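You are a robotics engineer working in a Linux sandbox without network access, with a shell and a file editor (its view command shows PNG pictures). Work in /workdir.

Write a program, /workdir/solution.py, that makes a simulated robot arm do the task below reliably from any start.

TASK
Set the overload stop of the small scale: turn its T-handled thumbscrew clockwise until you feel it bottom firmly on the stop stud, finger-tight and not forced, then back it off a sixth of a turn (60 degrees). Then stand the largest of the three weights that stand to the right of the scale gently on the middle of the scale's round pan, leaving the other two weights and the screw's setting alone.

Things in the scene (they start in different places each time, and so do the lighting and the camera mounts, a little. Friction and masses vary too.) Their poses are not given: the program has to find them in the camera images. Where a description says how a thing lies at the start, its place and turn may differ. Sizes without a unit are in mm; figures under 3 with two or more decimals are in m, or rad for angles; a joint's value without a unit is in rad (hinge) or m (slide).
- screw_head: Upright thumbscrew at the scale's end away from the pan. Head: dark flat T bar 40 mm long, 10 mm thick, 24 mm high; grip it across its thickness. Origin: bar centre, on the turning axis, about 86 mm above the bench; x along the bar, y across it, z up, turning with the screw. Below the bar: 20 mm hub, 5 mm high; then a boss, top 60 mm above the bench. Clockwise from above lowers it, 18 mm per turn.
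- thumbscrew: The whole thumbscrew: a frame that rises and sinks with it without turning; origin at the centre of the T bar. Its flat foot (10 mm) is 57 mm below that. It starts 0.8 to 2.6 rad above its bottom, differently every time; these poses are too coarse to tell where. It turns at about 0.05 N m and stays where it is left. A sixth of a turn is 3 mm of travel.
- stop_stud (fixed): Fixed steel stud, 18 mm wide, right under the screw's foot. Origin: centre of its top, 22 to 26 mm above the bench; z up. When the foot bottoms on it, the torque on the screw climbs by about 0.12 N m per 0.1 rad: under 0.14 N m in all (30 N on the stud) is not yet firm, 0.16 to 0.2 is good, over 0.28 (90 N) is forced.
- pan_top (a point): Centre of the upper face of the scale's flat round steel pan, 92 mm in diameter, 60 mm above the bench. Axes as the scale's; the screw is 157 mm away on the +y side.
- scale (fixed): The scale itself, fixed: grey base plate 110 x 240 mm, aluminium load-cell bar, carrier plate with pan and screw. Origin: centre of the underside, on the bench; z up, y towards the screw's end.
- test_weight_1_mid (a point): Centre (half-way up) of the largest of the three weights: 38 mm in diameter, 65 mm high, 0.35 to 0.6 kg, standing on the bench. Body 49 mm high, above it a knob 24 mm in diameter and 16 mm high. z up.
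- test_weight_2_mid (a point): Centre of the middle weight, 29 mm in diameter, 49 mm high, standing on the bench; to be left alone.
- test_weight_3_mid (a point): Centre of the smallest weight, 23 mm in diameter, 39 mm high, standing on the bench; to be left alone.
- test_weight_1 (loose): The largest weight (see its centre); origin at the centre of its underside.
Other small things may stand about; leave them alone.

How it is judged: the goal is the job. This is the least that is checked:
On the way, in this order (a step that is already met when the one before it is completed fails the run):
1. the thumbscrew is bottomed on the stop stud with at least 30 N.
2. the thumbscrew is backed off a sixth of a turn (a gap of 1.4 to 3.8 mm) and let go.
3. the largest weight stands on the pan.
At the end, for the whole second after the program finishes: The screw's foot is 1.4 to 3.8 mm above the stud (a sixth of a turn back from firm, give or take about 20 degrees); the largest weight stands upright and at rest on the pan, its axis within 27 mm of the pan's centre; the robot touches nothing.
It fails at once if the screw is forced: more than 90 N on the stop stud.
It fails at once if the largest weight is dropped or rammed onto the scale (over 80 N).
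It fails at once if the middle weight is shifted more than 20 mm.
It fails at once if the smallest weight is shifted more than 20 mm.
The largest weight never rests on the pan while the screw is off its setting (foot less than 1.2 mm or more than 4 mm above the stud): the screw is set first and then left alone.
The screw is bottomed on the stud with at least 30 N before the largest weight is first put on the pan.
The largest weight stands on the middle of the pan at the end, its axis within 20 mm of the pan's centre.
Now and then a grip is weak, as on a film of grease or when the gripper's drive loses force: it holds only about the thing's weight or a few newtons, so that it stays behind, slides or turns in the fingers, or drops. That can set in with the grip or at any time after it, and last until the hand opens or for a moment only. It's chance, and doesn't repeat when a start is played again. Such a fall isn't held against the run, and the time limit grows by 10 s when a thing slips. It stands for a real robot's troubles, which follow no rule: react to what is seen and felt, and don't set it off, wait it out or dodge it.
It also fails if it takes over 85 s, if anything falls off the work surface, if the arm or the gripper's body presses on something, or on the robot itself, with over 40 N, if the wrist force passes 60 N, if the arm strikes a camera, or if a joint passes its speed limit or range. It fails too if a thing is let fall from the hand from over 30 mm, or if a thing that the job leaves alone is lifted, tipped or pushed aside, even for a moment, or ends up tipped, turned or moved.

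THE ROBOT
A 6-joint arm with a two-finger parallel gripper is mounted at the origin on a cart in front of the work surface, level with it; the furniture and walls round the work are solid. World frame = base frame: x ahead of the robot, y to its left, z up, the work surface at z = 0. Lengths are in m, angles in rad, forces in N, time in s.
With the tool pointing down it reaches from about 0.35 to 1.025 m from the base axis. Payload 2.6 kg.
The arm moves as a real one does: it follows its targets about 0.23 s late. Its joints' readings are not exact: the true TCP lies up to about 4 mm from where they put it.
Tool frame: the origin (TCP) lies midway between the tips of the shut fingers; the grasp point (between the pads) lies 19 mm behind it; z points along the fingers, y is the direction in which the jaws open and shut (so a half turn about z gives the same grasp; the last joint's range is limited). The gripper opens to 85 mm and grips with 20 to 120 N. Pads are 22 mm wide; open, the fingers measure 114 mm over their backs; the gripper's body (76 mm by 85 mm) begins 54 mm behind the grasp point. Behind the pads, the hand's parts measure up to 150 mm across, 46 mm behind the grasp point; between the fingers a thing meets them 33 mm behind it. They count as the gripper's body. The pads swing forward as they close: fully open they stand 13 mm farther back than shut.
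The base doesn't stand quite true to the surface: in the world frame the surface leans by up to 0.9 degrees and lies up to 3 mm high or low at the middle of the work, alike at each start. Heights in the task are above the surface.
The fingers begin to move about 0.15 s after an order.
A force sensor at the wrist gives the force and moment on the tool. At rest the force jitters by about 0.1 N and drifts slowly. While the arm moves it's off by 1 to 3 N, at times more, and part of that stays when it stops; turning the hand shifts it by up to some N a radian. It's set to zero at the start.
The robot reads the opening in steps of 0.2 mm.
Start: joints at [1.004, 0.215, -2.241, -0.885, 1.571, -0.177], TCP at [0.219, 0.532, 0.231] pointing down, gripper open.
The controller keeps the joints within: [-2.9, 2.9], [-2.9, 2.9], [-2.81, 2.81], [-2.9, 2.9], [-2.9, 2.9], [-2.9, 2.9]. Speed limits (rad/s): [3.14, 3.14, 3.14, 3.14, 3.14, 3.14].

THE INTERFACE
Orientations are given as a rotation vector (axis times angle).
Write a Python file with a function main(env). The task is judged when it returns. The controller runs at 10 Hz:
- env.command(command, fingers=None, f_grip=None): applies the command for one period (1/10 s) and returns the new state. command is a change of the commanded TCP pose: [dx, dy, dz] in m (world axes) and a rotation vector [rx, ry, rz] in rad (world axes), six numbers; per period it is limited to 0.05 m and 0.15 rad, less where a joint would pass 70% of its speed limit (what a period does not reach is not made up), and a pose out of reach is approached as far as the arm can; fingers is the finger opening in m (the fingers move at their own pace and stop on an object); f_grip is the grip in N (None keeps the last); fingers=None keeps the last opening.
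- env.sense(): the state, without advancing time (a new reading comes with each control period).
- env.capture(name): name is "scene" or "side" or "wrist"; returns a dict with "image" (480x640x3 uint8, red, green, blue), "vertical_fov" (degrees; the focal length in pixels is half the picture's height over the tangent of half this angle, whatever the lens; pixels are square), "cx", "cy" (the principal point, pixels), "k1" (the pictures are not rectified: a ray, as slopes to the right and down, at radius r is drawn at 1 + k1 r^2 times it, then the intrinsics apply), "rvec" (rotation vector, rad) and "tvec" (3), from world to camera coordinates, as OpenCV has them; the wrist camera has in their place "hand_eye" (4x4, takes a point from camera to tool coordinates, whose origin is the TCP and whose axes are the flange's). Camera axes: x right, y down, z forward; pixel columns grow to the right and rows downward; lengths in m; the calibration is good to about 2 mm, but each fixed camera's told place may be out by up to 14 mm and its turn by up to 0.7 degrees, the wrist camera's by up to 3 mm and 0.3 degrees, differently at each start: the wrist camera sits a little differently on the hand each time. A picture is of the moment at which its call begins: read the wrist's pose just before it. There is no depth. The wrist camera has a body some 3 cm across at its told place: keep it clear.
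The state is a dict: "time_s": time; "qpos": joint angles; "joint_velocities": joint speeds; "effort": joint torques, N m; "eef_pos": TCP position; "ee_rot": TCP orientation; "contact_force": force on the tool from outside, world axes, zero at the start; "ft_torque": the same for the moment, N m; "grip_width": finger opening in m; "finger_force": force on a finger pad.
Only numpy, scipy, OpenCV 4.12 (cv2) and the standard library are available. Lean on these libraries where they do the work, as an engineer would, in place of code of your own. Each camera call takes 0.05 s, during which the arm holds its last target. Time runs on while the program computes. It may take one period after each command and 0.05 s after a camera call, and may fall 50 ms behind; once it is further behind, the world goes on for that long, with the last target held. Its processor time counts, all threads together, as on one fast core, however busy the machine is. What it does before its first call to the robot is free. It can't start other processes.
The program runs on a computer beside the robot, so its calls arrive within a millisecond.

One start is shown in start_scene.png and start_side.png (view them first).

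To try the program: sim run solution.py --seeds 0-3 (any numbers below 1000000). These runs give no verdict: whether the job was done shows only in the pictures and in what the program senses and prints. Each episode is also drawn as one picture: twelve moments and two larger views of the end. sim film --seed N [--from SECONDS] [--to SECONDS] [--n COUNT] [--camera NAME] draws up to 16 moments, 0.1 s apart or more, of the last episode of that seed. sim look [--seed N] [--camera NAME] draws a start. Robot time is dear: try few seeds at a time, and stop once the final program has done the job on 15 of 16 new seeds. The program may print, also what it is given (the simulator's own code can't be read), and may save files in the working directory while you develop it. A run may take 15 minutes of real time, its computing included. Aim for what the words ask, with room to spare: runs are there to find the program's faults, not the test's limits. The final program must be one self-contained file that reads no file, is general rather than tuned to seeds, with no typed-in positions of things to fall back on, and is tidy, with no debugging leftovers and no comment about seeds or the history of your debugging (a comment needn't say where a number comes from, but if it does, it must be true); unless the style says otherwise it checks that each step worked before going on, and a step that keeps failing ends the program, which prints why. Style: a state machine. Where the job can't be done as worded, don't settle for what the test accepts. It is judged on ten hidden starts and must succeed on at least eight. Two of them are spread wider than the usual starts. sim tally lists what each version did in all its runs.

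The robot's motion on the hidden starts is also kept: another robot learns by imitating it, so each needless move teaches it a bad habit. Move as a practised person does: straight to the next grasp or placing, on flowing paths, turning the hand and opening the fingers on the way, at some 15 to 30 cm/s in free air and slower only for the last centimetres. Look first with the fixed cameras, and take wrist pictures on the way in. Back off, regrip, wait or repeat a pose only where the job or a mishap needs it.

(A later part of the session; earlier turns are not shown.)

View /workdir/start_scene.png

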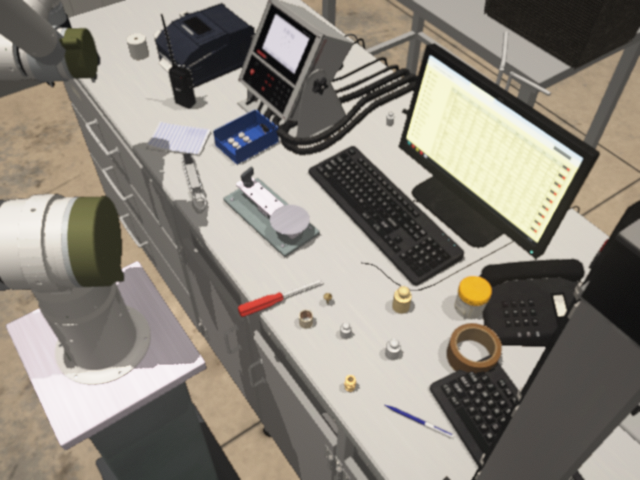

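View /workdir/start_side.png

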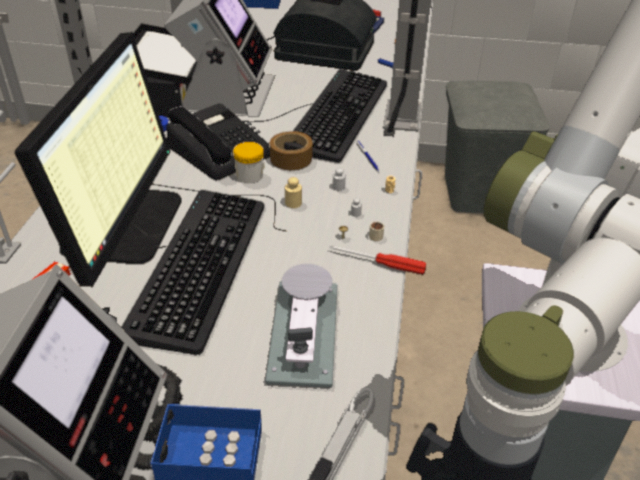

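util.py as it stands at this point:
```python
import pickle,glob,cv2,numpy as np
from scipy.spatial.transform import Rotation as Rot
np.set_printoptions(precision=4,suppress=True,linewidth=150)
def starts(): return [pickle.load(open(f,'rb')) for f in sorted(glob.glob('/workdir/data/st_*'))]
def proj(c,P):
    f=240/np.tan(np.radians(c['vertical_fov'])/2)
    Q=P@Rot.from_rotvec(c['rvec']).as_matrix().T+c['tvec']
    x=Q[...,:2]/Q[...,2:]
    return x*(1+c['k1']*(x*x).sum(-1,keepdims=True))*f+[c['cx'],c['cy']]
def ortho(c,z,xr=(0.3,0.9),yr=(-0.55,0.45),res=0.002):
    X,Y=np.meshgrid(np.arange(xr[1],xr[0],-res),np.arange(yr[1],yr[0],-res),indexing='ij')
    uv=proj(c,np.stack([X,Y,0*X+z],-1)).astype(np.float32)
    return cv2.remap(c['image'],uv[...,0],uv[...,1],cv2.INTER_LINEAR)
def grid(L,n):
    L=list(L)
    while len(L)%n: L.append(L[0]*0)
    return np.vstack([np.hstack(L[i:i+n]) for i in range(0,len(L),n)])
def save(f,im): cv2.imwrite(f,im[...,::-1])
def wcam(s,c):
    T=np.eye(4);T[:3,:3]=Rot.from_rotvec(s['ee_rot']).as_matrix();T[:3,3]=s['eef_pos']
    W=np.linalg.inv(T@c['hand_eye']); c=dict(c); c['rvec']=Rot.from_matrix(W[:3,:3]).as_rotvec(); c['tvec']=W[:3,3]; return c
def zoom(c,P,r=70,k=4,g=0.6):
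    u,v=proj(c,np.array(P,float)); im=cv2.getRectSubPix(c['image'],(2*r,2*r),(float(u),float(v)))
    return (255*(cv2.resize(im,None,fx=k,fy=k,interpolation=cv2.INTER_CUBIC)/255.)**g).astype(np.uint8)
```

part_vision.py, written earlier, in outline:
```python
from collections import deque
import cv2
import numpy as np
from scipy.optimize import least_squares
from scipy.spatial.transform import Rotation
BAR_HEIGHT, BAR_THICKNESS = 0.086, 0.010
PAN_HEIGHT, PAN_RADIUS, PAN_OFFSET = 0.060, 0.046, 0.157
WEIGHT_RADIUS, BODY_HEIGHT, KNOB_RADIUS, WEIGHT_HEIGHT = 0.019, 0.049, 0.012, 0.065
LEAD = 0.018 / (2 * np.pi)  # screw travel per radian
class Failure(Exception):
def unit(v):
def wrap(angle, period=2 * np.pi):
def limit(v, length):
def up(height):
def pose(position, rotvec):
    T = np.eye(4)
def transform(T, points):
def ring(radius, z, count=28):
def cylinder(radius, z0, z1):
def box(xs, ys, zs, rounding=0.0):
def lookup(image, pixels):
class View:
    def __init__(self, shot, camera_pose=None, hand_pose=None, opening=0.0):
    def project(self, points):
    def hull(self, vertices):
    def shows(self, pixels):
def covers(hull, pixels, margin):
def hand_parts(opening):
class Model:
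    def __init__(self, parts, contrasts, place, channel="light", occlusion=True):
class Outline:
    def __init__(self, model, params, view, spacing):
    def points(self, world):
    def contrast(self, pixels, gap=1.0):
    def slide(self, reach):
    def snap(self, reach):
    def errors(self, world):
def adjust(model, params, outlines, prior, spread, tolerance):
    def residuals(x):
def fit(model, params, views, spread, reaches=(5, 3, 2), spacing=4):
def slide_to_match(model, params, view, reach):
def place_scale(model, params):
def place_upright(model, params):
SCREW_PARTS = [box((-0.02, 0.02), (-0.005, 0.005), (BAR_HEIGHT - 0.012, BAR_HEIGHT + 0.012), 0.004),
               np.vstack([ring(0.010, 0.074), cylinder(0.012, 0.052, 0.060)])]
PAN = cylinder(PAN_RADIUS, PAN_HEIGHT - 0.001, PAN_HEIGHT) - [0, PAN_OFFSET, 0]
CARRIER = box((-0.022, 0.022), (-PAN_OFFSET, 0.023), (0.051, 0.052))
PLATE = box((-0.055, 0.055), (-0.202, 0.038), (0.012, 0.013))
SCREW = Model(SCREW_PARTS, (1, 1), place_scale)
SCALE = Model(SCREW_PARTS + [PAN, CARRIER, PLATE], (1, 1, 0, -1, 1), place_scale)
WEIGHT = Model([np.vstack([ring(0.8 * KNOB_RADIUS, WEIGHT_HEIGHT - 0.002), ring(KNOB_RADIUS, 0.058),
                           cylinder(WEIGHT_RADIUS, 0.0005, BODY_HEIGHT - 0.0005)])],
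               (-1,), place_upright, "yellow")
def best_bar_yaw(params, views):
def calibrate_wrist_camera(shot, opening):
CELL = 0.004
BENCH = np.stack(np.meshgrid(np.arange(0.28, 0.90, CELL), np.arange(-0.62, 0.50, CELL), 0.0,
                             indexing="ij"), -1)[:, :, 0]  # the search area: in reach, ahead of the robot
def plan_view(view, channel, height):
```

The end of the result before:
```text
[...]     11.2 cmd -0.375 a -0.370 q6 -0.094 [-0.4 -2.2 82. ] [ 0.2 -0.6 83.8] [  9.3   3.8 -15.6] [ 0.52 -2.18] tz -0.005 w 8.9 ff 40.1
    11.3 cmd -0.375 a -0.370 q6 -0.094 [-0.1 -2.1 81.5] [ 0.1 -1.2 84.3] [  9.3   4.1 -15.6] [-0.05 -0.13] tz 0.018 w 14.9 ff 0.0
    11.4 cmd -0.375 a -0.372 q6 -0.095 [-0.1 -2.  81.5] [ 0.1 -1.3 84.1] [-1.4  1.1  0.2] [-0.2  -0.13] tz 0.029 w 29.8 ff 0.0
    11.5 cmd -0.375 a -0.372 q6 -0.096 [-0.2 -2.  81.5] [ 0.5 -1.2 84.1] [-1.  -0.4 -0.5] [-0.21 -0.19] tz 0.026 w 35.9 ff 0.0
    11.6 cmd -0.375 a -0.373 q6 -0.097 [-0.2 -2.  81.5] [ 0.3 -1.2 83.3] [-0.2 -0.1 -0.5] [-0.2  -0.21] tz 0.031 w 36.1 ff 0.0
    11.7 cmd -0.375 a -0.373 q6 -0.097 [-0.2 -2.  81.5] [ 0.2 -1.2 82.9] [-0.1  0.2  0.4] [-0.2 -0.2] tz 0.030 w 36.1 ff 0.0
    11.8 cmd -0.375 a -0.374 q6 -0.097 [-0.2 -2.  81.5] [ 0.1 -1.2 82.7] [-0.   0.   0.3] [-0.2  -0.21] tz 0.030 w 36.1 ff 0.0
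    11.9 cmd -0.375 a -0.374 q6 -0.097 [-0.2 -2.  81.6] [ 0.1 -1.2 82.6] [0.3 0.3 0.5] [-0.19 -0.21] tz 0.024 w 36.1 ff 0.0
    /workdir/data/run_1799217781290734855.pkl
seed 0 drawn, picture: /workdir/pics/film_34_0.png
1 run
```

```bash
cd /workdir; cat > t2.py <<'E'
from util import *; from part_vision import *
log,pics=pickle.load(open(sorted(glob.glob('data/run_*'))[-1],'rb'))
he=calibrate_wrist_camera(pics[2][2],pics[2][1]['grip_width']);ims=[]
for n,s,c in pics[3:]:
    H=pose(s['eef_pos'],s['ee_rot']);v=View(c,H@he,H,s['grip_width'])
    p,q=fit(SCALE,np.array([.4866,.104,.001,-.276,-.29]),[v],(.01,.01,.005,.1,.3));print(p,q)
    im=(255*(c['image']/255)**.6).astype(np.uint8);im=cv2.resize(im,None,fx=1.5,fy=1.5)
    for h in v.hand: cv2.polylines(im,[(h[1]*1.5).astype(np.int32)],True,(0,255,0))
    for u in Outline(SCALE,p,v,4).pixels: cv2.circle(im,tuple(map(int,u*1.5+.75)),1,(255,0,0),-1)
    ims.append(im)
save('m.png',grid(ims,2))
E
python3 t2.py
```

View /workdir/m.png

```text
[ 0.4869  0.1045  0.0008 -0.2763 -0.3024] [0.9302 1.     0.8723 0.9703 1.    ]
[ 0.4864  0.1039  0.0009 -0.2755 -0.2946] [1.     1.     0.6875 0.9818 0.977 ]
[ 0.4861  0.1035  0.0012 -0.2739 -0.2815] [0.8095 1.     0.5283 0.8947 0.9494]
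[ 0.4863  0.1034  0.0013 -0.2766 -0.2338] [0.5349 0.7    0.6121 0.8537 0.8363]
```

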